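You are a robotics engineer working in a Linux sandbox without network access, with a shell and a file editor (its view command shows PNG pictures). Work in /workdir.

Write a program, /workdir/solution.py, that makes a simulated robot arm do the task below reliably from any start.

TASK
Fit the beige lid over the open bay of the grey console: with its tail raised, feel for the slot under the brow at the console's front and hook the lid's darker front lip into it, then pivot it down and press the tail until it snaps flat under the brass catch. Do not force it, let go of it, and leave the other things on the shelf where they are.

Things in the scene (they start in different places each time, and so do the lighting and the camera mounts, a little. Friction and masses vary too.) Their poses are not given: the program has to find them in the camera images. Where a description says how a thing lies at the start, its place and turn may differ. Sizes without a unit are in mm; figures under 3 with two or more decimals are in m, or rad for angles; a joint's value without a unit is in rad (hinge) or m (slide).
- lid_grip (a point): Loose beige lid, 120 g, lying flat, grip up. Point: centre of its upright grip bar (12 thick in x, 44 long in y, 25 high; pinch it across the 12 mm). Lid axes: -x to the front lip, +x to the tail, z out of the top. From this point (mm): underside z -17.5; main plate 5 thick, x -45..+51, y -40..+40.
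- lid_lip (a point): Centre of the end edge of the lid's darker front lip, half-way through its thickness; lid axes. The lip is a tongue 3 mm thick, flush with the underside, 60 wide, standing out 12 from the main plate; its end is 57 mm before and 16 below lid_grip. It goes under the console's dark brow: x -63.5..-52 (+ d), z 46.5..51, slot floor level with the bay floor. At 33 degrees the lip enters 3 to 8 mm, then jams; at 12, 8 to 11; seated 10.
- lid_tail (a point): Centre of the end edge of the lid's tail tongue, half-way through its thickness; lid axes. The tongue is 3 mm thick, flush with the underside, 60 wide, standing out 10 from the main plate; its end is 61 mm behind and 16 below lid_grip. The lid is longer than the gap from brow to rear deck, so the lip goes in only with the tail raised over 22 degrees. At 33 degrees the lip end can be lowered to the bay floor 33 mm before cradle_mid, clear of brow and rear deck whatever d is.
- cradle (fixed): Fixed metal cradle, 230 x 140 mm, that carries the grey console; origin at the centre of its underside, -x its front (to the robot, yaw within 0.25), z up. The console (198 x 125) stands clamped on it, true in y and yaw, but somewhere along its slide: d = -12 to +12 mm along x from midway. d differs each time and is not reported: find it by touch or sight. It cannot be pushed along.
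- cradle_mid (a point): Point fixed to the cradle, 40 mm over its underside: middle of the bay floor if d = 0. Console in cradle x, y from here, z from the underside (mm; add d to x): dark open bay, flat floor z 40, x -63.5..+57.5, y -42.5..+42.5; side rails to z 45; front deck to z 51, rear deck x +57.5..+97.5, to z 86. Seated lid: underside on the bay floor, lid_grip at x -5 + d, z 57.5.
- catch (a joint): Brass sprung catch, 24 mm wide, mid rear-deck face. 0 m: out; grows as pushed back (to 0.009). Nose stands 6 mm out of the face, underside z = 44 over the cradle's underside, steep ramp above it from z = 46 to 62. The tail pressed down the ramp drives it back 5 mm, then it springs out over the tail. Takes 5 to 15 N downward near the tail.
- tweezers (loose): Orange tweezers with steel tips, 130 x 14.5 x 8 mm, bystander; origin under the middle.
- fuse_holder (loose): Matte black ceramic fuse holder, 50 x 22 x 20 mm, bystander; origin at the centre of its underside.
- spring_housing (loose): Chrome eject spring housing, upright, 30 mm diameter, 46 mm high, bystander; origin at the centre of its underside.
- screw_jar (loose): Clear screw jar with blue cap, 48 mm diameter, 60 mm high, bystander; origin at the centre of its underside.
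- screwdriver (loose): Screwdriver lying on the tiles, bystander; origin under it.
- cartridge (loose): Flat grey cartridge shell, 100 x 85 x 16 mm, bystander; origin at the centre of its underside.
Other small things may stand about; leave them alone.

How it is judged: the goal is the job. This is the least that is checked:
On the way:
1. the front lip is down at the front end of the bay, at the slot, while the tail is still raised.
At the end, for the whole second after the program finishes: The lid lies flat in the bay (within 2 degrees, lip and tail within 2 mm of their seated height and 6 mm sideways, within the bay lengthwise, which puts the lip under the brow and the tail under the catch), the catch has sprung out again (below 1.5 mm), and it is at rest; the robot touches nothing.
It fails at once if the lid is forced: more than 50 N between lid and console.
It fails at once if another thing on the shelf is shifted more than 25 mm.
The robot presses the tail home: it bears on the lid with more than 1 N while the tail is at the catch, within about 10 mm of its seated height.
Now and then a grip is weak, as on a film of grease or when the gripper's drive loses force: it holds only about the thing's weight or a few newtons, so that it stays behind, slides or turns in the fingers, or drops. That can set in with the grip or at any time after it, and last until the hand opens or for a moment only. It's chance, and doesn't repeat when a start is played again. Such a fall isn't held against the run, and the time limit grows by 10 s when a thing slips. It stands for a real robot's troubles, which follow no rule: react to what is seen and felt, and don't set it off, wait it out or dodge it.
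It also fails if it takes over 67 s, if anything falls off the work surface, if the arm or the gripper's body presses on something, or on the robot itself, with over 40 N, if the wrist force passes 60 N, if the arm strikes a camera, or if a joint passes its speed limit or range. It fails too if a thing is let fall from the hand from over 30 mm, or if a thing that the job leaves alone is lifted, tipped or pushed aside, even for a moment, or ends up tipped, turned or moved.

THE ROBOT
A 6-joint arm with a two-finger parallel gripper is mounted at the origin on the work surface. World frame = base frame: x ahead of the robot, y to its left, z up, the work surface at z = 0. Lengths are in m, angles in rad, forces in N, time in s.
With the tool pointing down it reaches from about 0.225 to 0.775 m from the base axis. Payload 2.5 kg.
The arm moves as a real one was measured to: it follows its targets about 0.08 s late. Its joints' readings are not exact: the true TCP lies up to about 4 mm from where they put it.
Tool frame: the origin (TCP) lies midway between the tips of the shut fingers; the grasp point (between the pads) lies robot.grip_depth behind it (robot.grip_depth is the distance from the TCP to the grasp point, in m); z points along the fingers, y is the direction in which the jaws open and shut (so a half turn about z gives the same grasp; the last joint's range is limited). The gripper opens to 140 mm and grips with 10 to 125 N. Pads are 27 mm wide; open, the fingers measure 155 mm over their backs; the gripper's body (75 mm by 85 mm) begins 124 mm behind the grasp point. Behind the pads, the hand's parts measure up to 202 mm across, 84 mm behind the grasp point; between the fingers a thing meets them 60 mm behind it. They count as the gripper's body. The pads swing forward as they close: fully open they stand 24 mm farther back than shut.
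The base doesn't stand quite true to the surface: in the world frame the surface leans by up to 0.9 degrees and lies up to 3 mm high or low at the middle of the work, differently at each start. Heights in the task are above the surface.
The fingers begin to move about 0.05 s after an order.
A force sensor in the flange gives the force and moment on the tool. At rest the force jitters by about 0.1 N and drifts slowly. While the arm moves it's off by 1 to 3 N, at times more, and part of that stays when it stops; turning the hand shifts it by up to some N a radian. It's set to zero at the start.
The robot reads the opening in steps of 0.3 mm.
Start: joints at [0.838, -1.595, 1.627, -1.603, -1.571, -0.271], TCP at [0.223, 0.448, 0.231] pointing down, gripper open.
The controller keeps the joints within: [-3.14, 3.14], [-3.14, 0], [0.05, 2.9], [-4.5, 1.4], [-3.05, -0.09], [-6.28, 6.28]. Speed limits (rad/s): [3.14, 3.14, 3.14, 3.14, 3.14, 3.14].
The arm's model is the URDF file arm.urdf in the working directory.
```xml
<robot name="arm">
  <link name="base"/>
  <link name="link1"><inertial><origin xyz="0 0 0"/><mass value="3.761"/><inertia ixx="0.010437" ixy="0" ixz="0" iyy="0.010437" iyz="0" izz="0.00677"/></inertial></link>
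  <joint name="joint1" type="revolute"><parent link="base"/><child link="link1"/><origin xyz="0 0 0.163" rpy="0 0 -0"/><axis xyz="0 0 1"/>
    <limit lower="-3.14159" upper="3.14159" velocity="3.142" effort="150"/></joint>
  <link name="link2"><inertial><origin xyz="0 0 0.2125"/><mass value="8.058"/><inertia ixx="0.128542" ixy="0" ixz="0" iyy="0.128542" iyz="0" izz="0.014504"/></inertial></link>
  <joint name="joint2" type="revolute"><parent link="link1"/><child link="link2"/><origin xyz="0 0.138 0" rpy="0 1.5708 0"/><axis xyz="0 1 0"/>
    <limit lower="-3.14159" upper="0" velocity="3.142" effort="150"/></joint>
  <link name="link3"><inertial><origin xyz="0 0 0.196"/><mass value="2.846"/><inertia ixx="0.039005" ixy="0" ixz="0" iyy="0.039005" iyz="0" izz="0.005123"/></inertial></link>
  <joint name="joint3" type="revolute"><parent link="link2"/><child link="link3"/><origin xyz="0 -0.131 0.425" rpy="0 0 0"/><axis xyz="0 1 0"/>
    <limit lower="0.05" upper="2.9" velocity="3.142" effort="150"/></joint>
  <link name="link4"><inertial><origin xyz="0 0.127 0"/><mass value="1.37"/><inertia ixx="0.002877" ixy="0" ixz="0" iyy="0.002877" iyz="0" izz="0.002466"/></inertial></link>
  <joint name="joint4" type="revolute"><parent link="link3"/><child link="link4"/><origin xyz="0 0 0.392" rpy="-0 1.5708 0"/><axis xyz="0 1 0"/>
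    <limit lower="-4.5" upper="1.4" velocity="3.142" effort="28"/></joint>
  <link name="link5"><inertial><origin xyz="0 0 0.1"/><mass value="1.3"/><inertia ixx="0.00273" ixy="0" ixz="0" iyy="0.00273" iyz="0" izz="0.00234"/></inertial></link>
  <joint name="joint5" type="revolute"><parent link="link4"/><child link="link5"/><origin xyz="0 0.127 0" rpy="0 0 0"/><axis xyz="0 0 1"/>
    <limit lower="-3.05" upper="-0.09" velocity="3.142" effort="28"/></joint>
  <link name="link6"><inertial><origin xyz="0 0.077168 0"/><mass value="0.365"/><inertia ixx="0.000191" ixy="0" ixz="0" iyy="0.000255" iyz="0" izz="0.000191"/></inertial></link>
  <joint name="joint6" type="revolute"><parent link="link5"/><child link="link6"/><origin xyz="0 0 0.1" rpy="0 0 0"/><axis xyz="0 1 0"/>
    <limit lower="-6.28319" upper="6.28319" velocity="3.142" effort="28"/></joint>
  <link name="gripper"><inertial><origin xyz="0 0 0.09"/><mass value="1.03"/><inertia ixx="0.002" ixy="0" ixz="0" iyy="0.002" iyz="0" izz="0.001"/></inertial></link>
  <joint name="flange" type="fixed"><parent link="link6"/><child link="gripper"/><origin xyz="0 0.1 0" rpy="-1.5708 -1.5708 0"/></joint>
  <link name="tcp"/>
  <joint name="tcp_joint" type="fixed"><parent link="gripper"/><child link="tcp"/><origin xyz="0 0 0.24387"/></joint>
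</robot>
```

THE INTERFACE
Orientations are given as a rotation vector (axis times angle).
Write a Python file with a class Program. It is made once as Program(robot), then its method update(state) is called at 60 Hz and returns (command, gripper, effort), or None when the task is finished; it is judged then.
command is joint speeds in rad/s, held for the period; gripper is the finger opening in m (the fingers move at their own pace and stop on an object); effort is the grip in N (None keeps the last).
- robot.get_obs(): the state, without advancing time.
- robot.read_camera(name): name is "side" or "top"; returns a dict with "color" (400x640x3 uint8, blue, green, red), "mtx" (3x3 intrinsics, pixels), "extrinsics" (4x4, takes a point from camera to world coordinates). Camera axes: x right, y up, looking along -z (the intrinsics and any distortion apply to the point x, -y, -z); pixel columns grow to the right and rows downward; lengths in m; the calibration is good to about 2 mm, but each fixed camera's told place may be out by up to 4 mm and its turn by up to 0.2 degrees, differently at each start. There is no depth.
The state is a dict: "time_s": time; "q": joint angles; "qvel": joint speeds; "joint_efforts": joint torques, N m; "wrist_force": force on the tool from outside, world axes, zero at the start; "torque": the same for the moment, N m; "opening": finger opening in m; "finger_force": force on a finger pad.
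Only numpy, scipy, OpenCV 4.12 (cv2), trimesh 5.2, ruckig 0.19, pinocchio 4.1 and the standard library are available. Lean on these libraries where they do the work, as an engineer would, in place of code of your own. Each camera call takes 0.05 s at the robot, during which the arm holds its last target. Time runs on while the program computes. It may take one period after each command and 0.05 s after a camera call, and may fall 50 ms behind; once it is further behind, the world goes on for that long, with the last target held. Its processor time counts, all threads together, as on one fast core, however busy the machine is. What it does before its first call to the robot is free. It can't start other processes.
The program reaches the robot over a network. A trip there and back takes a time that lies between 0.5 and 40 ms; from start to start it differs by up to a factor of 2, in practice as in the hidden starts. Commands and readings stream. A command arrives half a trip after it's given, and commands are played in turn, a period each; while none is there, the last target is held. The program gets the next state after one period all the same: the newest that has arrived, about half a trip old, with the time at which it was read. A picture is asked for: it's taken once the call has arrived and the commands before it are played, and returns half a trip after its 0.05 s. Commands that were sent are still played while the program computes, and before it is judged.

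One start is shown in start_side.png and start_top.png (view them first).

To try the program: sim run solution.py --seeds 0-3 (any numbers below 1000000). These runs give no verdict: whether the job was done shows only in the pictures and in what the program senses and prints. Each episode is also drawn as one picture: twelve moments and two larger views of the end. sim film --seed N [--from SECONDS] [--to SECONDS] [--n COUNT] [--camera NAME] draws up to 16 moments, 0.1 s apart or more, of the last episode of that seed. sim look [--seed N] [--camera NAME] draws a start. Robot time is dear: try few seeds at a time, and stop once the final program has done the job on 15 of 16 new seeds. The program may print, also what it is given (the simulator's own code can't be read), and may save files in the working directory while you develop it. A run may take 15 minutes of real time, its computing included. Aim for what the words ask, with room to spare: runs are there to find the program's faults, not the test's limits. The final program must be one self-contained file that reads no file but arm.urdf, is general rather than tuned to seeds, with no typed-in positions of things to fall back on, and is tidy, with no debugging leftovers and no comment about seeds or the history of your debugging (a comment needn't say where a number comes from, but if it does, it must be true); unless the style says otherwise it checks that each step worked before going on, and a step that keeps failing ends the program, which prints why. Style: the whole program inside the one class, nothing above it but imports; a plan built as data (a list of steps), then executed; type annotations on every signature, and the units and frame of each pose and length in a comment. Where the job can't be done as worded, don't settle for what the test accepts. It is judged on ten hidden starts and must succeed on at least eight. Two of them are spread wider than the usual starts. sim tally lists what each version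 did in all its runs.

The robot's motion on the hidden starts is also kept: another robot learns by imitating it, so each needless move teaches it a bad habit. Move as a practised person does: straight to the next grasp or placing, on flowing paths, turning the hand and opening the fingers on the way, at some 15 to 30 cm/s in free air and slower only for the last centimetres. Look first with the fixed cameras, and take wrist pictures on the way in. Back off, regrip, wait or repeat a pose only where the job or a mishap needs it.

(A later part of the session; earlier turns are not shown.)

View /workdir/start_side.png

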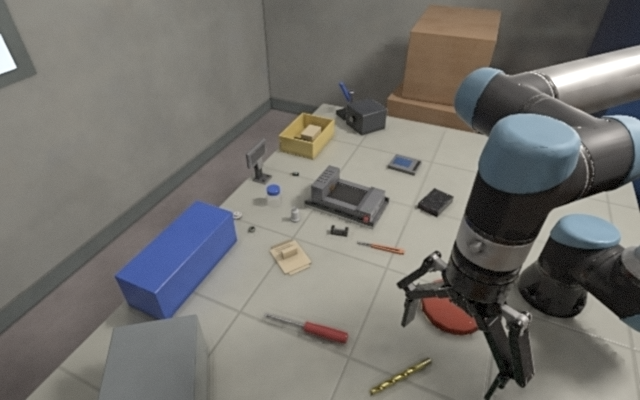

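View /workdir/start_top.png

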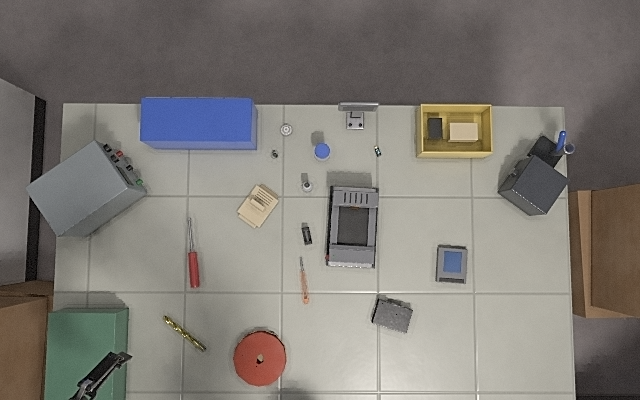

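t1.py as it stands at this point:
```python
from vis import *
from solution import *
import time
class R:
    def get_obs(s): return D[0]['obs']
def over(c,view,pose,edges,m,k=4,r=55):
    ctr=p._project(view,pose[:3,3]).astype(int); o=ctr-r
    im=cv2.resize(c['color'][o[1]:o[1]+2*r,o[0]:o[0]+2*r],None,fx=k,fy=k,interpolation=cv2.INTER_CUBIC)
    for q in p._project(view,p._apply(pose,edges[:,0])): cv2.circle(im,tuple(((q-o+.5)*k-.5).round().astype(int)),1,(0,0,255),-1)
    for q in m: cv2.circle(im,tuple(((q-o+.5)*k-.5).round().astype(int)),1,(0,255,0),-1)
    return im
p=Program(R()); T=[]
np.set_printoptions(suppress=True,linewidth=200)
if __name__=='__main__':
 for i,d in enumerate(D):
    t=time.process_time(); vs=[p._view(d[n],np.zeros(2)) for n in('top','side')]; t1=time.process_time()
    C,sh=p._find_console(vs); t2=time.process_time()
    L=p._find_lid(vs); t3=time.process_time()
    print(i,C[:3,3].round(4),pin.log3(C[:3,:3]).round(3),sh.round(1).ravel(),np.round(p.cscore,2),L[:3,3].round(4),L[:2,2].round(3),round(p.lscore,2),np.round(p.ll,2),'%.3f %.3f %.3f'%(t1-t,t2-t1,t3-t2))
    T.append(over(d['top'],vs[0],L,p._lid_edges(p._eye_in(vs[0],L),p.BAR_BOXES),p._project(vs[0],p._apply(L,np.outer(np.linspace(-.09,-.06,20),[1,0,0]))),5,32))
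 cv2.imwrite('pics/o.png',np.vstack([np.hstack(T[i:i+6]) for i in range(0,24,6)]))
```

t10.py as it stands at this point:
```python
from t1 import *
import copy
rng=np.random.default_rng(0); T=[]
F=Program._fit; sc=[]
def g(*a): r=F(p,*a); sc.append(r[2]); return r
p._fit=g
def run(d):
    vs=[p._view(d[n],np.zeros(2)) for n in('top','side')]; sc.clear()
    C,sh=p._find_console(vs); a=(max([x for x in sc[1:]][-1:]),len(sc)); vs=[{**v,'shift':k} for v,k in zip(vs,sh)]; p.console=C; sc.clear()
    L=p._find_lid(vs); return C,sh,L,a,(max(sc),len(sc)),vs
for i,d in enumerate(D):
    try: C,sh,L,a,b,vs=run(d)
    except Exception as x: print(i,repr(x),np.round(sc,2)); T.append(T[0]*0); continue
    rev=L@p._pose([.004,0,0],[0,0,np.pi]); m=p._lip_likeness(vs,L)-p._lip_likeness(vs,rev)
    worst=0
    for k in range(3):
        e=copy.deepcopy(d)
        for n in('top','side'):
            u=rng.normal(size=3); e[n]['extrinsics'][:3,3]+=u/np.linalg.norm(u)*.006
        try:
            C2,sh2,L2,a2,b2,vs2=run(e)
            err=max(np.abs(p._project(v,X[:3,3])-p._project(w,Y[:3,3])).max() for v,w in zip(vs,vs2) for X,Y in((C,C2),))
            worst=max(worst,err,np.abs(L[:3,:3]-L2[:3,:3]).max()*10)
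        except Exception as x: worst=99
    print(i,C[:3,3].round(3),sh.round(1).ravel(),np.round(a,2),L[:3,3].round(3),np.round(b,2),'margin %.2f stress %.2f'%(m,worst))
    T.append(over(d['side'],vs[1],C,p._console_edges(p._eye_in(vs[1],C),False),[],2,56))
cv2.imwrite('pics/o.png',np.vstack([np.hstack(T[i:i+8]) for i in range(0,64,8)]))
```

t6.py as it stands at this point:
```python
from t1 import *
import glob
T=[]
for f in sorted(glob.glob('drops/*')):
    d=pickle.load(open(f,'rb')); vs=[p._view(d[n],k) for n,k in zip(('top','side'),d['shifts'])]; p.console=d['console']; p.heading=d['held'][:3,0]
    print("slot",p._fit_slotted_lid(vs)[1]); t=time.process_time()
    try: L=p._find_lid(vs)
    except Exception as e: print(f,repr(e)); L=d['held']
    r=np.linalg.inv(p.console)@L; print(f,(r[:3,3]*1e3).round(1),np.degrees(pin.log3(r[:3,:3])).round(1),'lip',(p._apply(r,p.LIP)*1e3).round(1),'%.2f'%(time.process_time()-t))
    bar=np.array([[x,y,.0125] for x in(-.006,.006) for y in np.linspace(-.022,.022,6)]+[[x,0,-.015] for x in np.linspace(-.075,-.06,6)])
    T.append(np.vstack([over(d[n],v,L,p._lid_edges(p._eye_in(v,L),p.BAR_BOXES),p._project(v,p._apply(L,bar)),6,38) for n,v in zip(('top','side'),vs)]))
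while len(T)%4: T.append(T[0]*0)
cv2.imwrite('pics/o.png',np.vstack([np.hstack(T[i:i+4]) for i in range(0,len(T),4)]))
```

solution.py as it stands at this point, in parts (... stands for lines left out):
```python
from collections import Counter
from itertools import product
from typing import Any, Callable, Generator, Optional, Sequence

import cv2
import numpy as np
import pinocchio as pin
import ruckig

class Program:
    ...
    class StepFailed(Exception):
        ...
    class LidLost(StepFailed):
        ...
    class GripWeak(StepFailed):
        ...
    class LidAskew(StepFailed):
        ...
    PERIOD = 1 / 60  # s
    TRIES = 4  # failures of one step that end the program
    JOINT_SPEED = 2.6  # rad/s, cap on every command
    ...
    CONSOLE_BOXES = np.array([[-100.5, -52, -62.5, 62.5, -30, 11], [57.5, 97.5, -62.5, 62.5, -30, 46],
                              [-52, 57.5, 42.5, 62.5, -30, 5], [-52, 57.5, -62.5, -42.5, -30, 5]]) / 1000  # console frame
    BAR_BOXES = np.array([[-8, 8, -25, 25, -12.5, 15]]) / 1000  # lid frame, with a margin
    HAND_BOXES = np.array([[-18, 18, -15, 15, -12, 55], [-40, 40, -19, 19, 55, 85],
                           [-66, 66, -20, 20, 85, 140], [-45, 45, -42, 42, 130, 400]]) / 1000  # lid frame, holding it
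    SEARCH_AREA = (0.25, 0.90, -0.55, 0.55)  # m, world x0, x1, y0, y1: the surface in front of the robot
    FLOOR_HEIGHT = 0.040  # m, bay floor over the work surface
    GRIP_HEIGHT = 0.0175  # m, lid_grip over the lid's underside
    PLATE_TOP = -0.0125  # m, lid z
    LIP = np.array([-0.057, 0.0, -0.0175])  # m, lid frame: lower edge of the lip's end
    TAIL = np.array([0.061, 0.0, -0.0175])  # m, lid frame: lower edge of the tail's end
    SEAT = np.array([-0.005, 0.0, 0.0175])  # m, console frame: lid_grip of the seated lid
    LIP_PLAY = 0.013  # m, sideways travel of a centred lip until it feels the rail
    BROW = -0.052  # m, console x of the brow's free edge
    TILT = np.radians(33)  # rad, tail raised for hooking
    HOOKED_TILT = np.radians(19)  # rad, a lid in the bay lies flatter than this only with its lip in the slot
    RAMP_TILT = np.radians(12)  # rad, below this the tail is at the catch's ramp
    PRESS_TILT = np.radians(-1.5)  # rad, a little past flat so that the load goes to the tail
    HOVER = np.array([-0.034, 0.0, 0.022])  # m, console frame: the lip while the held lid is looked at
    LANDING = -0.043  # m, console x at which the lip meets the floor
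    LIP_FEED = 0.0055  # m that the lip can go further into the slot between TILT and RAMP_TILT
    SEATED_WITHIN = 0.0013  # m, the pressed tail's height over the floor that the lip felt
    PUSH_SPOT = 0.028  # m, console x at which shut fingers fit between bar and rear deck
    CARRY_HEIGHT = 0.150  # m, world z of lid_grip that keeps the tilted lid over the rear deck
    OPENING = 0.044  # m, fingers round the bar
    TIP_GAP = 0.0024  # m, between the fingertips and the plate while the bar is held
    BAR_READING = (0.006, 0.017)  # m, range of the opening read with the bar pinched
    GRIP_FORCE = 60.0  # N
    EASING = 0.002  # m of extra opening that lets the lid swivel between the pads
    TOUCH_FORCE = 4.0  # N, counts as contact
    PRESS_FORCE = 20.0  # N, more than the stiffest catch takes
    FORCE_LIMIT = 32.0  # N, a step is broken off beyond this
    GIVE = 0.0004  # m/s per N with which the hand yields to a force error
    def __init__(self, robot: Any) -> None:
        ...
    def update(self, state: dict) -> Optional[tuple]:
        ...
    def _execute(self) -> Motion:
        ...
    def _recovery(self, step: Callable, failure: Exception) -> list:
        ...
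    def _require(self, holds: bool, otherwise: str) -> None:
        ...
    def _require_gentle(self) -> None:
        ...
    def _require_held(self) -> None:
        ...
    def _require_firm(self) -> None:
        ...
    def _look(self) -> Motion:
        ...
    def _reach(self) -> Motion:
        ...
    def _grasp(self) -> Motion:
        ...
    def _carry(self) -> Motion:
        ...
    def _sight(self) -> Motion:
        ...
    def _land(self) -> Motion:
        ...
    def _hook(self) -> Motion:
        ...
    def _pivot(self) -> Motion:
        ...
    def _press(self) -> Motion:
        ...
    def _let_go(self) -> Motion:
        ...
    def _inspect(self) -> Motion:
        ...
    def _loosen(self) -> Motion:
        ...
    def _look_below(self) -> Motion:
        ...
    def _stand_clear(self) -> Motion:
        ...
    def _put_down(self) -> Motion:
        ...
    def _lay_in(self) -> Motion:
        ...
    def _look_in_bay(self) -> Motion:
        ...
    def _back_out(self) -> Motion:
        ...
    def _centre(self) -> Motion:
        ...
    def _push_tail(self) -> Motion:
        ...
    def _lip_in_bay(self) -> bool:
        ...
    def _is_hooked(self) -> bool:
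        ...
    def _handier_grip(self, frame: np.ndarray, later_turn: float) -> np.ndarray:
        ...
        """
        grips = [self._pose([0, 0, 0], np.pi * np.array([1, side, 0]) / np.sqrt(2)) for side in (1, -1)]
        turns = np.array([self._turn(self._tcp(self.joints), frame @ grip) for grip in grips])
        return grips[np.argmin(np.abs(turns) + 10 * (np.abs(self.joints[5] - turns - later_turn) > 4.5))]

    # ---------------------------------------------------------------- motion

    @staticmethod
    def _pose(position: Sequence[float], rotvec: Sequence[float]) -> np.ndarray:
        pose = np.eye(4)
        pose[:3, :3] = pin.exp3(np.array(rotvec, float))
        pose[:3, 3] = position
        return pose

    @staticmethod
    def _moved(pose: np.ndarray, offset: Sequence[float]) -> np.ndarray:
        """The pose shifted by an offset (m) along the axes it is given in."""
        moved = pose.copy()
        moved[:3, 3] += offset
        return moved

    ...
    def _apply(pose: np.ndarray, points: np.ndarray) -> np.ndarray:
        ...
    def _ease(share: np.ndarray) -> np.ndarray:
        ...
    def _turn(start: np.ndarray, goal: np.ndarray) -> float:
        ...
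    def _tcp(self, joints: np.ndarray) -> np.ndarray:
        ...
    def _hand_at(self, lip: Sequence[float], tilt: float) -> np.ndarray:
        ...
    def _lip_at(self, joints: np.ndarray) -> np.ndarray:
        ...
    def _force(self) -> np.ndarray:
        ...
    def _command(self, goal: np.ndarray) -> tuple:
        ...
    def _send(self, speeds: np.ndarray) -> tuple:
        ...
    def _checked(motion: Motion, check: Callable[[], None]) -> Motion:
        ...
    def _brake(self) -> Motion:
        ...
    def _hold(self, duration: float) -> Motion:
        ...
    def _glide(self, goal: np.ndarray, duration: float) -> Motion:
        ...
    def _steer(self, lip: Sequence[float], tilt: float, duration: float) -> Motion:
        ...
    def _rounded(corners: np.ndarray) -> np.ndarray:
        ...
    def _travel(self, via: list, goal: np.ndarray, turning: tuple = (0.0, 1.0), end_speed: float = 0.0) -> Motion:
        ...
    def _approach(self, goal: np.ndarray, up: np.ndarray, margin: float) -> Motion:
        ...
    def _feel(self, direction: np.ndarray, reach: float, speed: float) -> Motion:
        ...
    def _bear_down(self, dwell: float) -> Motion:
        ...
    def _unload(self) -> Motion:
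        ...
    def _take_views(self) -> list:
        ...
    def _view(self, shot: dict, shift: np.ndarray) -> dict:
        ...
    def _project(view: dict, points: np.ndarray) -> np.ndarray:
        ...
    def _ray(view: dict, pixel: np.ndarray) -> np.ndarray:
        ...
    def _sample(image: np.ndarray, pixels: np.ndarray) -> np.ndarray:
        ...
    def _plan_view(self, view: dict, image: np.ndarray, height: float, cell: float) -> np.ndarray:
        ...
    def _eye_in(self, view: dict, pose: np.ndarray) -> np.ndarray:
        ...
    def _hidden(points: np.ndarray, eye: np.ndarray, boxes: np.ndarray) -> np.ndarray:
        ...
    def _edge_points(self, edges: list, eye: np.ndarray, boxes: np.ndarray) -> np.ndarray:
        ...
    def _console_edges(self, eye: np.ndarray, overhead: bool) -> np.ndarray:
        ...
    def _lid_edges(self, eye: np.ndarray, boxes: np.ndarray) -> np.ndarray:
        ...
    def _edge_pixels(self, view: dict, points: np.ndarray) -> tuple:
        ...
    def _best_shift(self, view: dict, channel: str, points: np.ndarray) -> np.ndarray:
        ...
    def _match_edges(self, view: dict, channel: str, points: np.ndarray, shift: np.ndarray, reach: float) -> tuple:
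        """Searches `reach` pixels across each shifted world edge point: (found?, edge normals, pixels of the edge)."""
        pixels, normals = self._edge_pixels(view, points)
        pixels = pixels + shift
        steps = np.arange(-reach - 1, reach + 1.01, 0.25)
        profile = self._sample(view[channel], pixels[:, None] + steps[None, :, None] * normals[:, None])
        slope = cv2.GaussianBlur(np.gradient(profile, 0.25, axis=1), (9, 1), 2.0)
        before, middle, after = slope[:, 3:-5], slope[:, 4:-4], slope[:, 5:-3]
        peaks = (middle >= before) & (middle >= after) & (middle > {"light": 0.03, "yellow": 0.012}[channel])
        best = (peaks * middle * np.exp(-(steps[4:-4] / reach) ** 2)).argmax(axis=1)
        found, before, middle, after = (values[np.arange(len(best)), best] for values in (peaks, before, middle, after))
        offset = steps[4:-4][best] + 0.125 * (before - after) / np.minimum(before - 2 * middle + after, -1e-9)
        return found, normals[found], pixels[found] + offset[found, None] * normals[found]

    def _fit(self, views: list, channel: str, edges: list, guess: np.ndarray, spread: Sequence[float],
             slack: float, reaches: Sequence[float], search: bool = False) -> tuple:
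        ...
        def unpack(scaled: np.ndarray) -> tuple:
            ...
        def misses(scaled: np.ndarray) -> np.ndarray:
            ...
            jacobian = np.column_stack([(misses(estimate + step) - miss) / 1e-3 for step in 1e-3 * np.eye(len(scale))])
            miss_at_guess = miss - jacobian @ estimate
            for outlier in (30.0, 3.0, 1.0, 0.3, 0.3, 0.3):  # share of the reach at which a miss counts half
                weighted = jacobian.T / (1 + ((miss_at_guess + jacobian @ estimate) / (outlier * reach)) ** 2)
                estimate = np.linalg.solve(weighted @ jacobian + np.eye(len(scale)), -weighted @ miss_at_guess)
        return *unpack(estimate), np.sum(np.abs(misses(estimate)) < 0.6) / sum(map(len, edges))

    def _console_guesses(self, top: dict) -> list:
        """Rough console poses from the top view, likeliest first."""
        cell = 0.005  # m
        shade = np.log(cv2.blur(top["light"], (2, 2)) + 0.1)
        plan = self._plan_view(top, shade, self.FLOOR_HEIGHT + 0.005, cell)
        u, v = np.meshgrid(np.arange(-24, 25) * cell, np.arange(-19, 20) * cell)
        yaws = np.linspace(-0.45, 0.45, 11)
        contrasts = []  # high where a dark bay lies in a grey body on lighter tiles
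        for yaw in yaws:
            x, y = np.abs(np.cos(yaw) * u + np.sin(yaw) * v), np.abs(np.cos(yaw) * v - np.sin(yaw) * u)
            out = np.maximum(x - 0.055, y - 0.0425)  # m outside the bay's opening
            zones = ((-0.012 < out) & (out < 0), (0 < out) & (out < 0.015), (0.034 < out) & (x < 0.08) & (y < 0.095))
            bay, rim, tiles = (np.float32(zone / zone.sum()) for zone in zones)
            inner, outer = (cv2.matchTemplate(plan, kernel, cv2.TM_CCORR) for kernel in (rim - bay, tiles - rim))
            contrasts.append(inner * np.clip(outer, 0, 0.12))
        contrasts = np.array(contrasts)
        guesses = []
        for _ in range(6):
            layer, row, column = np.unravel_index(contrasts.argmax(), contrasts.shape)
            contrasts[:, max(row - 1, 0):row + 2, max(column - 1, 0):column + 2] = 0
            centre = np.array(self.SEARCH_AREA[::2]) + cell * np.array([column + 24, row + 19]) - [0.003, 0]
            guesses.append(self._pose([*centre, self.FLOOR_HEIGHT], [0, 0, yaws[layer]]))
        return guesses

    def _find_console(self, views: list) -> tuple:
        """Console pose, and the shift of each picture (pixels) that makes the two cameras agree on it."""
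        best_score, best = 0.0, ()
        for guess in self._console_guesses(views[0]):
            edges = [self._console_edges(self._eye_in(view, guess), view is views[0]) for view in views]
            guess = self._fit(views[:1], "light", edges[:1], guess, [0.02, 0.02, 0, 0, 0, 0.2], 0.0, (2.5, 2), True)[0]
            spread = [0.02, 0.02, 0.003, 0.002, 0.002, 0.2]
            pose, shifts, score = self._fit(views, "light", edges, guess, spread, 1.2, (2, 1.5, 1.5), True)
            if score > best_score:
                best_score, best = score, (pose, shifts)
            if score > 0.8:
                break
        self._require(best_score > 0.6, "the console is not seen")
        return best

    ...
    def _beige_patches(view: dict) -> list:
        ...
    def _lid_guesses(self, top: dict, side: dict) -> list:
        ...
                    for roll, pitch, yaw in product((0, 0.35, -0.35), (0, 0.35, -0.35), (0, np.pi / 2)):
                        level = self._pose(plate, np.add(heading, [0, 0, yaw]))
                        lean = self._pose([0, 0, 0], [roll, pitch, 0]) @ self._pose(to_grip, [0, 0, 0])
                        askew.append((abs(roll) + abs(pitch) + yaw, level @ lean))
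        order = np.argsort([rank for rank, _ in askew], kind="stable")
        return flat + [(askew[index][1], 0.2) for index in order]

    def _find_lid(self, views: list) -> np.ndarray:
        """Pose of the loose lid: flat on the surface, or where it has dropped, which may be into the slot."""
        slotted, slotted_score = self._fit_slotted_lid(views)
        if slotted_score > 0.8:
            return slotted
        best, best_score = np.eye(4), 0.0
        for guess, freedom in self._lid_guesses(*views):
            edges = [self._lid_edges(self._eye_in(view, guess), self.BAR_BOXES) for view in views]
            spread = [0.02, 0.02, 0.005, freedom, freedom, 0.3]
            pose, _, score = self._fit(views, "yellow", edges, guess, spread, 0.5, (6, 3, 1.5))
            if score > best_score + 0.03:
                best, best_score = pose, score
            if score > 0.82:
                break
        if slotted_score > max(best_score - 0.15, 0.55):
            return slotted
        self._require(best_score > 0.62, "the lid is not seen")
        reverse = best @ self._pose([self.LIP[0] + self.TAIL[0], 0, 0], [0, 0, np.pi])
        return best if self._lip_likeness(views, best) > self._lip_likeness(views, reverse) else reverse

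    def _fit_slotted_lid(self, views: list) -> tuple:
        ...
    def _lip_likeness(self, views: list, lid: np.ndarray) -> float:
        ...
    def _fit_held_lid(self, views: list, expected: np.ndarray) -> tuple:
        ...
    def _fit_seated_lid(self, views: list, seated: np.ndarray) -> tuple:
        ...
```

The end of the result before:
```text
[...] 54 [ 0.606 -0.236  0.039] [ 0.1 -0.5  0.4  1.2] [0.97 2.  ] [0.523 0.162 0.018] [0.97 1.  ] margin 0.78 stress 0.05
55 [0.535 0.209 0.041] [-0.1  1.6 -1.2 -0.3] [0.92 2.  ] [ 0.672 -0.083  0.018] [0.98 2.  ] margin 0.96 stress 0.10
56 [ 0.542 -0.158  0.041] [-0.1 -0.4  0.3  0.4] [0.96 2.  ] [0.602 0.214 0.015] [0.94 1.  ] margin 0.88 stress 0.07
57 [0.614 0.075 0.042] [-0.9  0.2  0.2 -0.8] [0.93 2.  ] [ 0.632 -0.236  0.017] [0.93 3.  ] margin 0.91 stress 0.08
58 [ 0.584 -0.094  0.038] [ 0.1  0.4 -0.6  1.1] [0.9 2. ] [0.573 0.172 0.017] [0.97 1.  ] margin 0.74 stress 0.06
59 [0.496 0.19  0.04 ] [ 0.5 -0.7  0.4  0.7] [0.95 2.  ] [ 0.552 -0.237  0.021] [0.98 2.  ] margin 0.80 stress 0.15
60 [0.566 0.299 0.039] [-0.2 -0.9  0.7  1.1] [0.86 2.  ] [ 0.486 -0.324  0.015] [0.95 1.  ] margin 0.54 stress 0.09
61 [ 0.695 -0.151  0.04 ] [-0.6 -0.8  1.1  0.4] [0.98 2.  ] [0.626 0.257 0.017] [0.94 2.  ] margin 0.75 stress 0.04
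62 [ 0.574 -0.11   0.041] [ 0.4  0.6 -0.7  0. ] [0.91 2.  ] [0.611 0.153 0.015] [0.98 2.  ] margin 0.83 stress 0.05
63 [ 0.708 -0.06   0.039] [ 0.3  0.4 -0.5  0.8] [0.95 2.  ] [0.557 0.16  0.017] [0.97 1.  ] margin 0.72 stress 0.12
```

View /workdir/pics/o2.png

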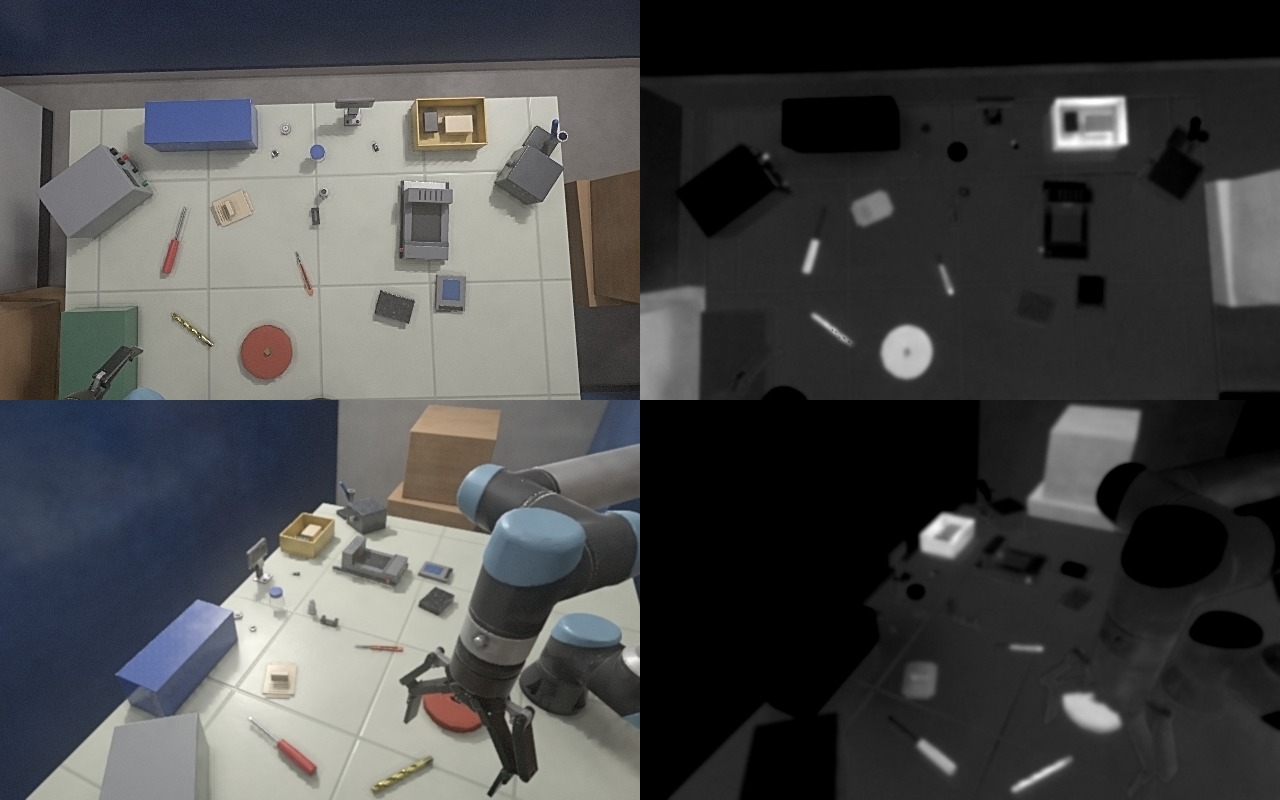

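```bash
cd /workdir; cat > t11.py <<'E'
from t1 import *
out=[];T=[]
for i,d in enumerate(D):
    vs=[p._view(d[n],np.zeros(2)) for n in('top','side')]
    C,sh=p._find_console(vs); vs=[{**v,'shift':k} for v,k in zip(vs,sh)]; p.console=C
    if i==27: out.append([vs[0][c][208,235] for c in('yellow','red')]+[vs[1][c][285,280] for c in('yellow','red')]); print(out[-1]); continue
    L=p._find_lid(vs)
    P=p._apply(L,np.array([[[x,y,-.0125] for x in(-.03,.02,.03) for y in(-.025,0,.025)]]))
    out.append([np.median(p._sample(v[c],p._project(v,P))) for v in vs for c in('yellow','red')])
    if i in(24,32,52,53):
        T.append(np.hstack([over(d[n],v,L,p._lid_edges(p._eye_in(v,L),p.BAR_BOXES),[],6,38) for n,v in zip(('top','side'),vs)]+[over(d[n],v,C,p._console_edges(p._eye_in(v,C),n=='top'),[],4,57) for n,v in zip(('top','side'),vs)]))
        print(i,[round(float(p._sample(vs[0]['light'],p._project(vs[0],p._apply(C,[[q]])))[0,0]),2) for q in([0,0,0],[0,.052,.005],[0,-.052,.005],[0,.09,0],[0,-.09,0])])
        print([g[:2,3].round(3) for g in p._console_guesses(vs[0])])
print(np.percentile(out,[0,5,50,95,100],axis=0).round(3))
cv2.imwrite('pics/o.png',np.vstack(T))
E
python3 t11.py
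```

View /workdir/pics/o.png

```text
24 [0.55, 0.76, 0.74, 0.47, 0.57]
[array([0.572, 0.28 ]), array([0.532, 0.28 ]), array([ 0.497, -0.42 ]), array([0.562, 0.28 ]), array([ 0.497, -0.43 ]), array([ 0.492, -0.41 ])]
[np.float64(0.11095740245189564), np.float64(0.0767876543679535), np.float64(0.06237950908471629), np.float64(0.04245477904151852)]
32 [0.69, 0.99, 0.62, 1.1, 1.05]
[array([ 0.487, -0.36 ]), array([0.587, 0.31 ]), array([ 0.492, -0.37 ]), array([0.497, 0.315]), array([0.552, 0.31 ]), array([ 0.487, -0.35 ])]
52 [0.44, 0.69, 0.71, 0.53, 1.06]
[array([ 0.597, -0.16 ]), array([ 0.607, -0.13 ]), array([ 0.532, -0.44 ]), array([ 0.607, -0.165]), array([ 0.647, -0.14 ]), array([ 0.587, -0.16 ])]
53 [0.34, 0.61, 0.66, 0.61, 1.03]
[array([ 0.552, -0.115]), array([ 0.542, -0.115]), array([ 0.592, -0.105]), array([ 0.542, -0.08 ]), array([ 0.467, -0.345]), array([ 0.557, -0.14 ])]
[[0.087 0.029 0.034 0.001]
 [0.1   0.035 0.067 0.028]
 [0.126 0.056 0.113 0.052]
 [0.143 0.079 0.133 0.07 ]
 [0.151 0.088 0.145 0.074]]
```

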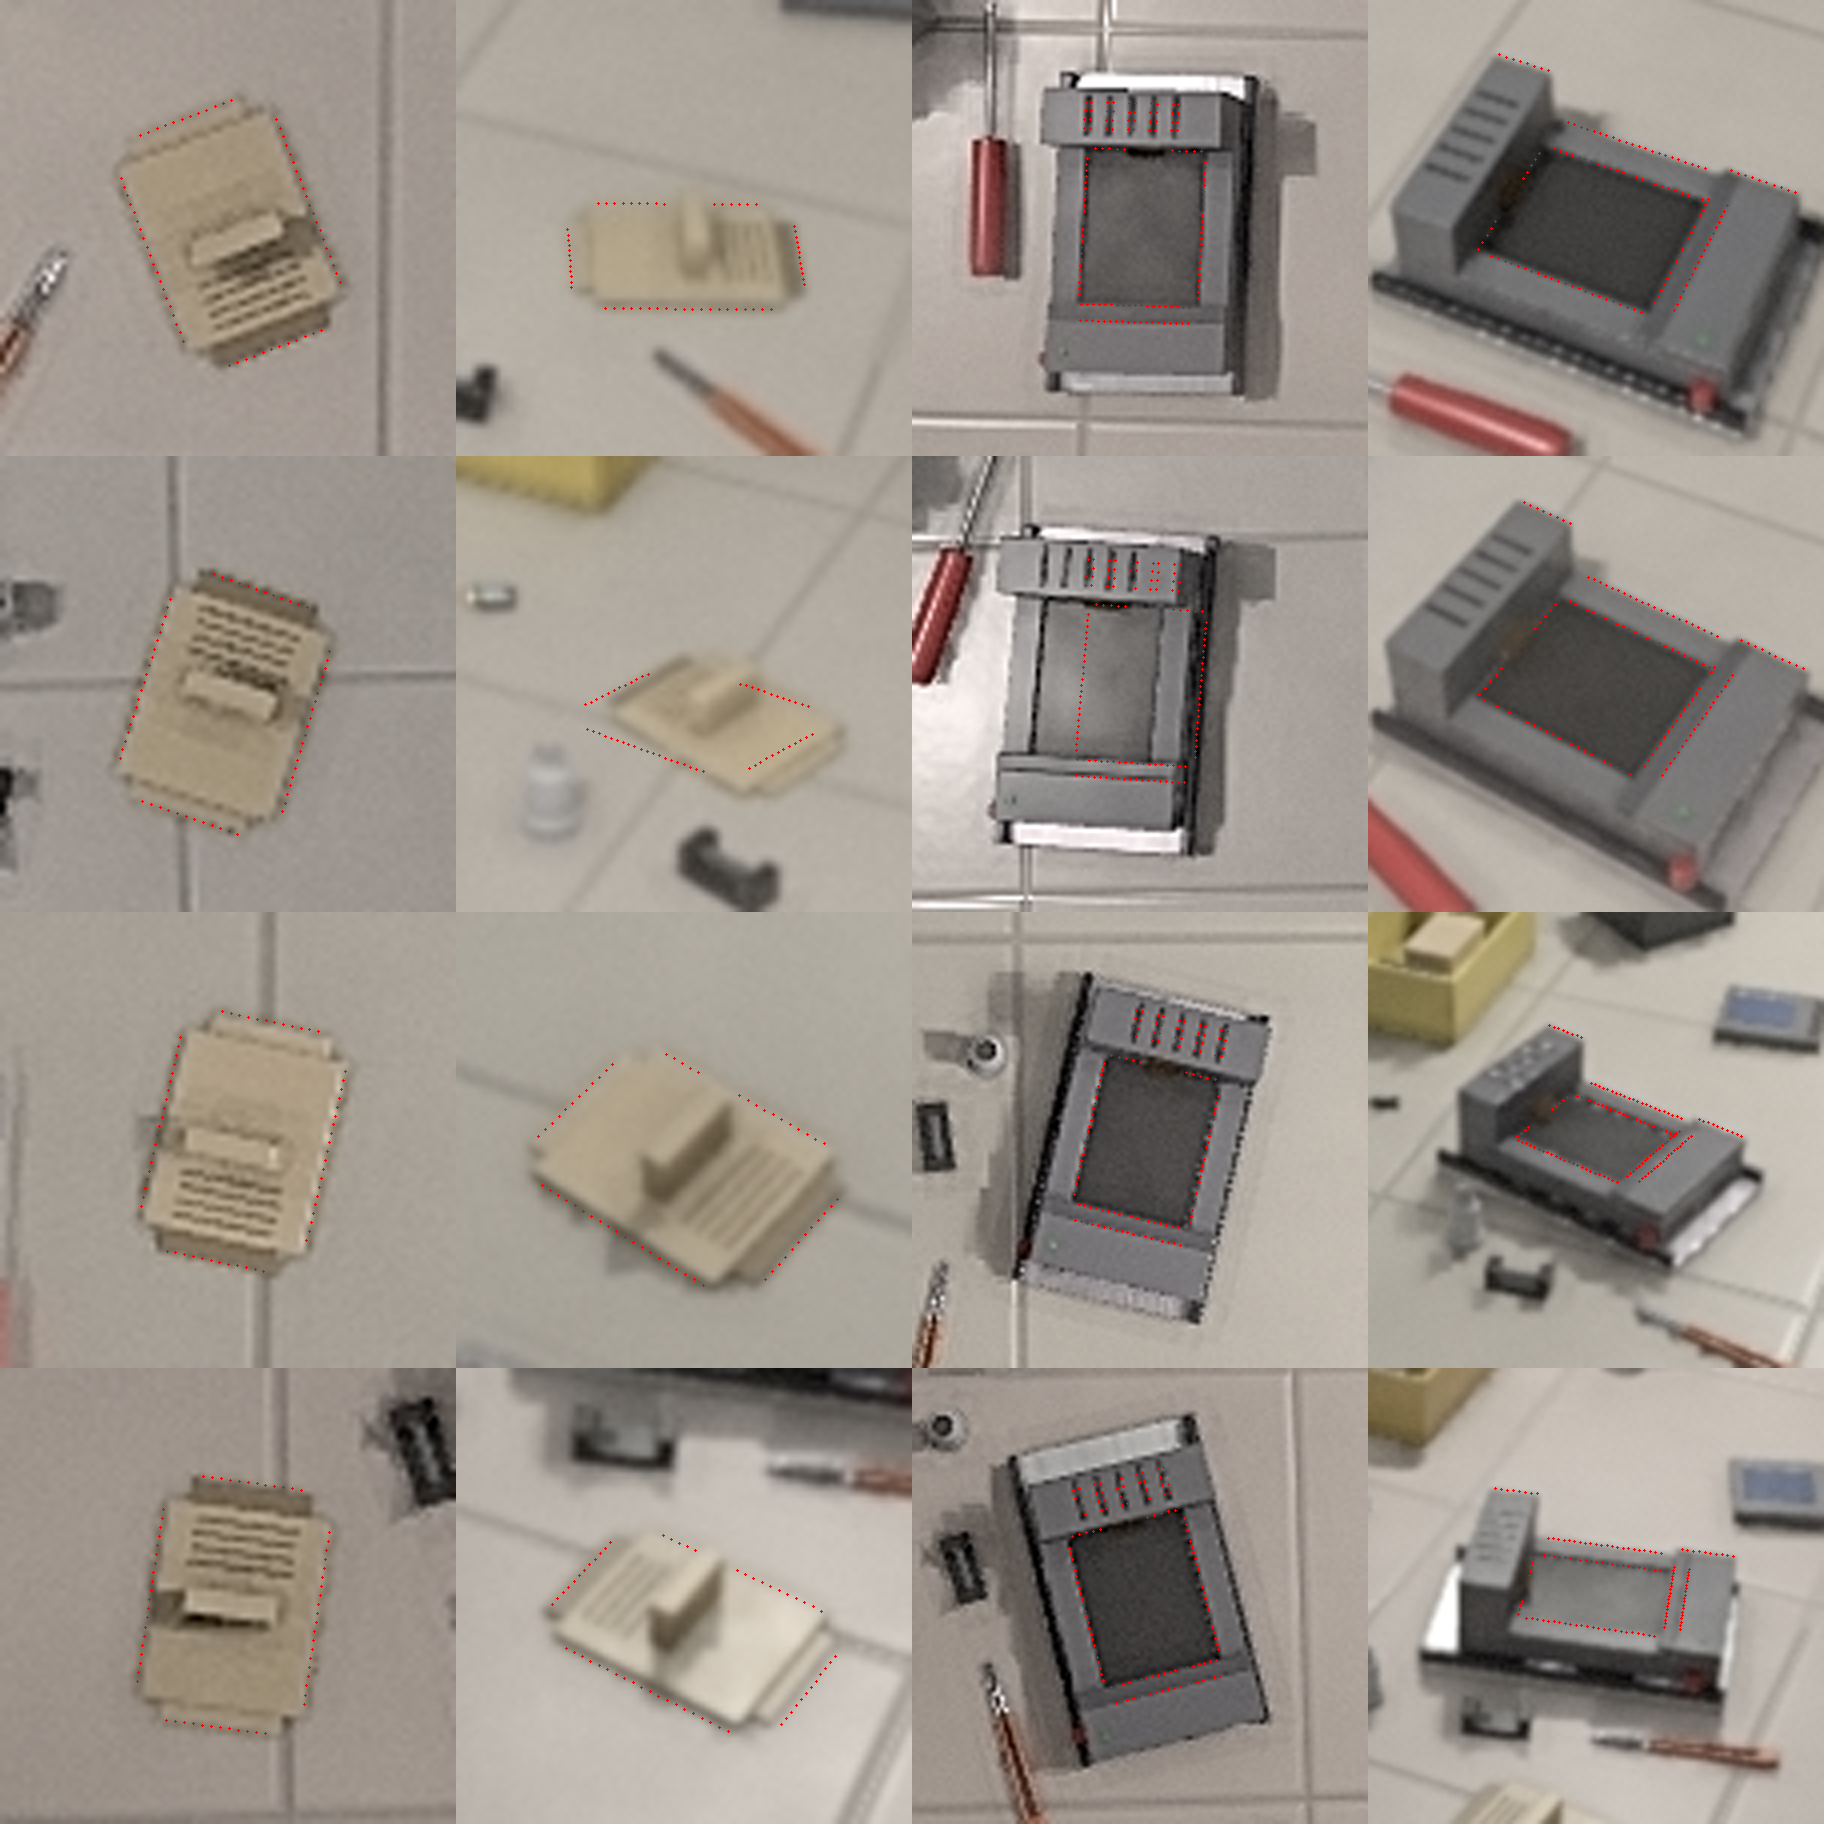

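```bash
cd /workdir; python3 - <<'E'
s=open('solution.py').read()
def between(a,b,new):
    global s
    i=s.index(a); j=s.index(b,i) if b else len(s); s=s[:i]+new+s[j:]
def rep(a,b):
    global s
    assert a in s,a
    s=s.replace(a,b)
between("    def _console_guesses","    def _find_lid",'''    def _console_guesses(self, views: list) -> list:
        """Rough console poses, likeliest first. Glare can hide the dark bay from one camera, so both vote."""
        cell = 0.005  # m
        top, side = (self._plan_view(view, np.log(cv2.blur(view["light"], (2, 2)) + 0.1), self.FLOOR_HEIGHT + 0.005, cell)
                     for view in views)
        u, v = np.meshgrid(np.arange(-24, 25) * cell, np.arange(-19, 20) * cell)
        yaws = np.linspace(-0.45, 0.45, 11)
        contrasts = []  # high where a dark bay lies in a grey body on lighter tiles
        for yaw in yaws:
            x, y = np.abs(np.cos(yaw) * u + np.sin(yaw) * v), np.abs(np.cos(yaw) * v - np.sin(yaw) * u)
            out = np.maximum(x - 0.055, y - 0.0425)  # m outside the bay's opening
            zones = ((-0.012 < out) & (out < 0), (0 < out) & (out < 0.015), (0.034 < out) & (x < 0.08) & (y < 0.095))
            bay, rim, tiles = (np.float32(zone / zone.sum()) for zone in zones)
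            inner = cv2.matchTemplate(top + side, rim - bay, cv2.TM_CCORR)
            contrasts.append(inner * np.clip(cv2.matchTemplate(top, tiles - rim, cv2.TM_CCORR), 0, 0.12))
        contrasts = np.array(contrasts)
        guesses = []
        for _ in range(10):
            layer, row, column = np.unravel_index(contrasts.argmax(), contrasts.shape)
            contrasts[:, max(row - 2, 0):row + 3, max(column - 2, 0):column + 3] = 0
            centre = np.array(self.SEARCH_AREA[::2]) + cell * np.array([column + 24, row + 19]) - [0.003, 0]
            guesses.append(self._pose([*centre, self.FLOOR_HEIGHT], [0, 0, yaws[layer]]))
        return guesses

    def _find_console(self, views: list) -> tuple:
        """Console pose, and the shift of each picture (pixels) that makes the two cameras agree on it."""
        best, best_score = (), 0.0
        spread = [0.02, 0.02, 0.003, 0.002, 0.002, 0.2]
        for pose in self._console_guesses(views):
            for reaches in ((2.5, 2), (2, 1.5, 1.5)):
                edges = [self._console_edges(self._eye_in(view, pose), view is views[0]) for view in views]
                level = self._pose([*pose[:2, 3], self.FLOOR_HEIGHT], [0, 0, self._turn(np.eye(4), pose)])
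                pose, shifts, score = self._fit(views, "light", edges, level, spread, 1.2, reaches, search=True)
            if score > best_score and np.abs(shifts).max() < 4.0:
                best, best_score = (pose, shifts), score
            if best_score > 0.76:
                break
        self._require(best_score > 0.5, "the console is not seen")
        return best

    @staticmethod
    def _beige_patches(view: dict, least: float) -> list:
        """Pixels (column, row) of each patch that is of the lid's size, its colour and at `least` this yellow."""
        yellow = view["yellow"]
        beige = np.uint8((yellow > least) & (yellow < 0.25) & (np.abs(view["red"] - 0.5 * yellow) < 0.055))
        disc = cv2.getStructuringElement(cv2.MORPH_ELLIPSE, (7, 7))
        _, labels, stats, _ = cv2.connectedComponentsWithStats(cv2.morphologyEx(beige, cv2.MORPH_OPEN, disc))
        patches = []
        for label in np.flatnonzero((stats[:, 4] > 120) & (stats[:, 4] < 2600)):
            inside = labels == label
            around = cv2.dilate(np.uint8(inside), disc) > inside
            if np.median(yellow[around]) < np.median(yellow[inside]):
                patches.append(np.argwhere(inside)[:, ::-1])
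        return sorted(patches, key=len, reverse=True)

    def _level_lid(self, view: dict, patch: np.ndarray, height: float) -> np.ndarray:
        """Pose, either way round, of a level lid whose plate covers a patch of pixels at this world height (m)."""
        rays = self._rays(view, patch)
        points = view["eye"] + rays * (height - view["eye"][2]) / rays[:, 2:]
        along = np.linalg.eigh(np.cov(points[:, :2].T))[1][:, 1]
        return self._pose(points.mean(axis=0) - [0, 0, self.PLATE_TOP], [0, 0, np.arctan2(along[1], along[0])])

    def _lid_guesses(self, top: dict, side: dict) -> Iterator[tuple]:
        """Rough lid poses, each with how far its tilt may be out (rad): flat on the surface first, then askew."""
        for least, view in product((0.06, 0.03), (top, side)):
            for patch in self._beige_patches(view, least):
                yield self._level_lid(view, patch, self.GRIP_HEIGHT + self.PLATE_TOP), 0.002
        for patch, other in product(self._beige_patches(top, 0.06), self._beige_patches(side, 0.05)):
            rays = np.column_stack([self._rays(top, patch).mean(axis=0), -self._rays(side, other).mean(axis=0)])
            ranges, gap = np.linalg.lstsq(rays, side["eye"] - top["eye"], rcond=None)[:2]
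            height = top["eye"][2] + ranges[0] * rays[2, 0]  # m, where the two cameras' lines of sight meet
            if np.sqrt(gap[0]) < 0.02 and -0.01 < height < 0.12:
                level = self._level_lid(top, patch, height)
                for yaw, roll, pitch in product((0, np.pi / 2), (0, 0.35, -0.35), (0, 0.35, -0.35)):
                    yield level @ self._pose([0, 0, 0], [0, 0, yaw]) @ self._pose([0, 0, 0], [roll, pitch, 0]), 0.2

''')
between("    def _ray(","    @staticmethod\n    def _sample",'''    def _rays(view: dict, pixels: np.ndarray) -> np.ndarray:
        """Directions (world) in which these pixels look."""
        return np.c_[pixels - view["shift"], np.ones(len(pixels))] @ np.linalg.inv(view["matrix"][:, :3]).T

''')
rep("Generator, Optional","Generator, Iterator, Optional")
rep('"yellow": 0.012','"yellow": 0.007')
rep("best_score > 0.62","best_score > 0.55")
rep("            if score > 0.82:\n                break","            if score > 0.8:\n                break")
open('solution.py','w').write(s)
E
sed -i 's/    worst=0/    worst=0; t=time.process_time(); run(d); t=time.process_time()-t/; s/stress %.2f.%(m,worst)/stress %.2f t %.2f'"'"'%(m,worst,t)/' t10.py; python3 t10.py; cp pics/o.png pics/o2.png; python3 t6.py | grep drops
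```

View /workdir/pics/o2.png

```text
0 TypeError("g() got an unexpected keyword argument 'search'") []
drops/a.pkl [-6.5 -9.2 24.4] [-1.7 -6.8  2.5] lip [-61.  -12.3   0.3] 0.02
drops/b.pkl [-5.9 -0.3 18.5] [-0.   1.4 -0.2] lip [-63.3  -0.1   2.4] 0.02
drops/c.pkl [-20.  275.5 -19.5] [  0.    0.  135.6] lip [ 20.7 235.6 -37. ] 0.02
drops/d.pkl [-31.2 279.5 -23.6] [  0.  -0. 102.] lip [-19.4 223.8 -41.1] 0.02
drops/e.pkl [-5.9 -0.5 18.7] [0.2 0.8 0.3] lip [-63.1  -0.7   2. ] 0.02
drops/f.pkl [  30.6 -145.6  -22.8] [-0.   0.  -5.8] lip [ -26.1 -139.8  -40.3] 0.02
drops/g.pkl [-145.9  383.5  -21.3] [-0.   0.  13.9] lip [-201.3  369.9  -38.8] 0.02
drops/h.pkl [  63.8 -188.9   -8.6] [  4.2 -10.3  47.2] lip [  28.2 -227.8  -36.5] 0.17
Traceback (most recent call last):
  File "/workdir/t10.py", line 12, in <module>
    try: C,sh,L,a,b,vs=run(d)
                       ~~~^^^
  File "/workdir/t10.py", line 9, in run
    C,sh=p._find_console(vs); a=(max([x for x in sc[1:]][-1:]),len(sc)); vs=[{**v,'shift':k} for v,k in zip(vs,sh)]; p.console=C; sc.clear()
         ~~~~~~~~~~~~~~~^^^^
  File "/workdir/solution.py", line 776, in _find_console
    pose, shifts, score = self._fit(views, "light", edges, level, spread, 1.2, reaches, search=True)
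                          ~~~~~~~~~^^^^^^^^^^^^^^^^^^^^^^^^^^^^^^^^^^^^^^^^^^^^^^^^^^^^^^^^^^^^^^^^^
TypeError: g() got an unexpected keyword argument 'search'

During handling of the above exception, another exception occurred:

Traceback (most recent call last):
  File "/workdir/t10.py", line 13, in <module>
    except Exception as x: print(i,repr(x),np.round(sc,2)); T.append(T[0]*0); continue
                                                                     ~^^^
IndexError: list index out of range
```

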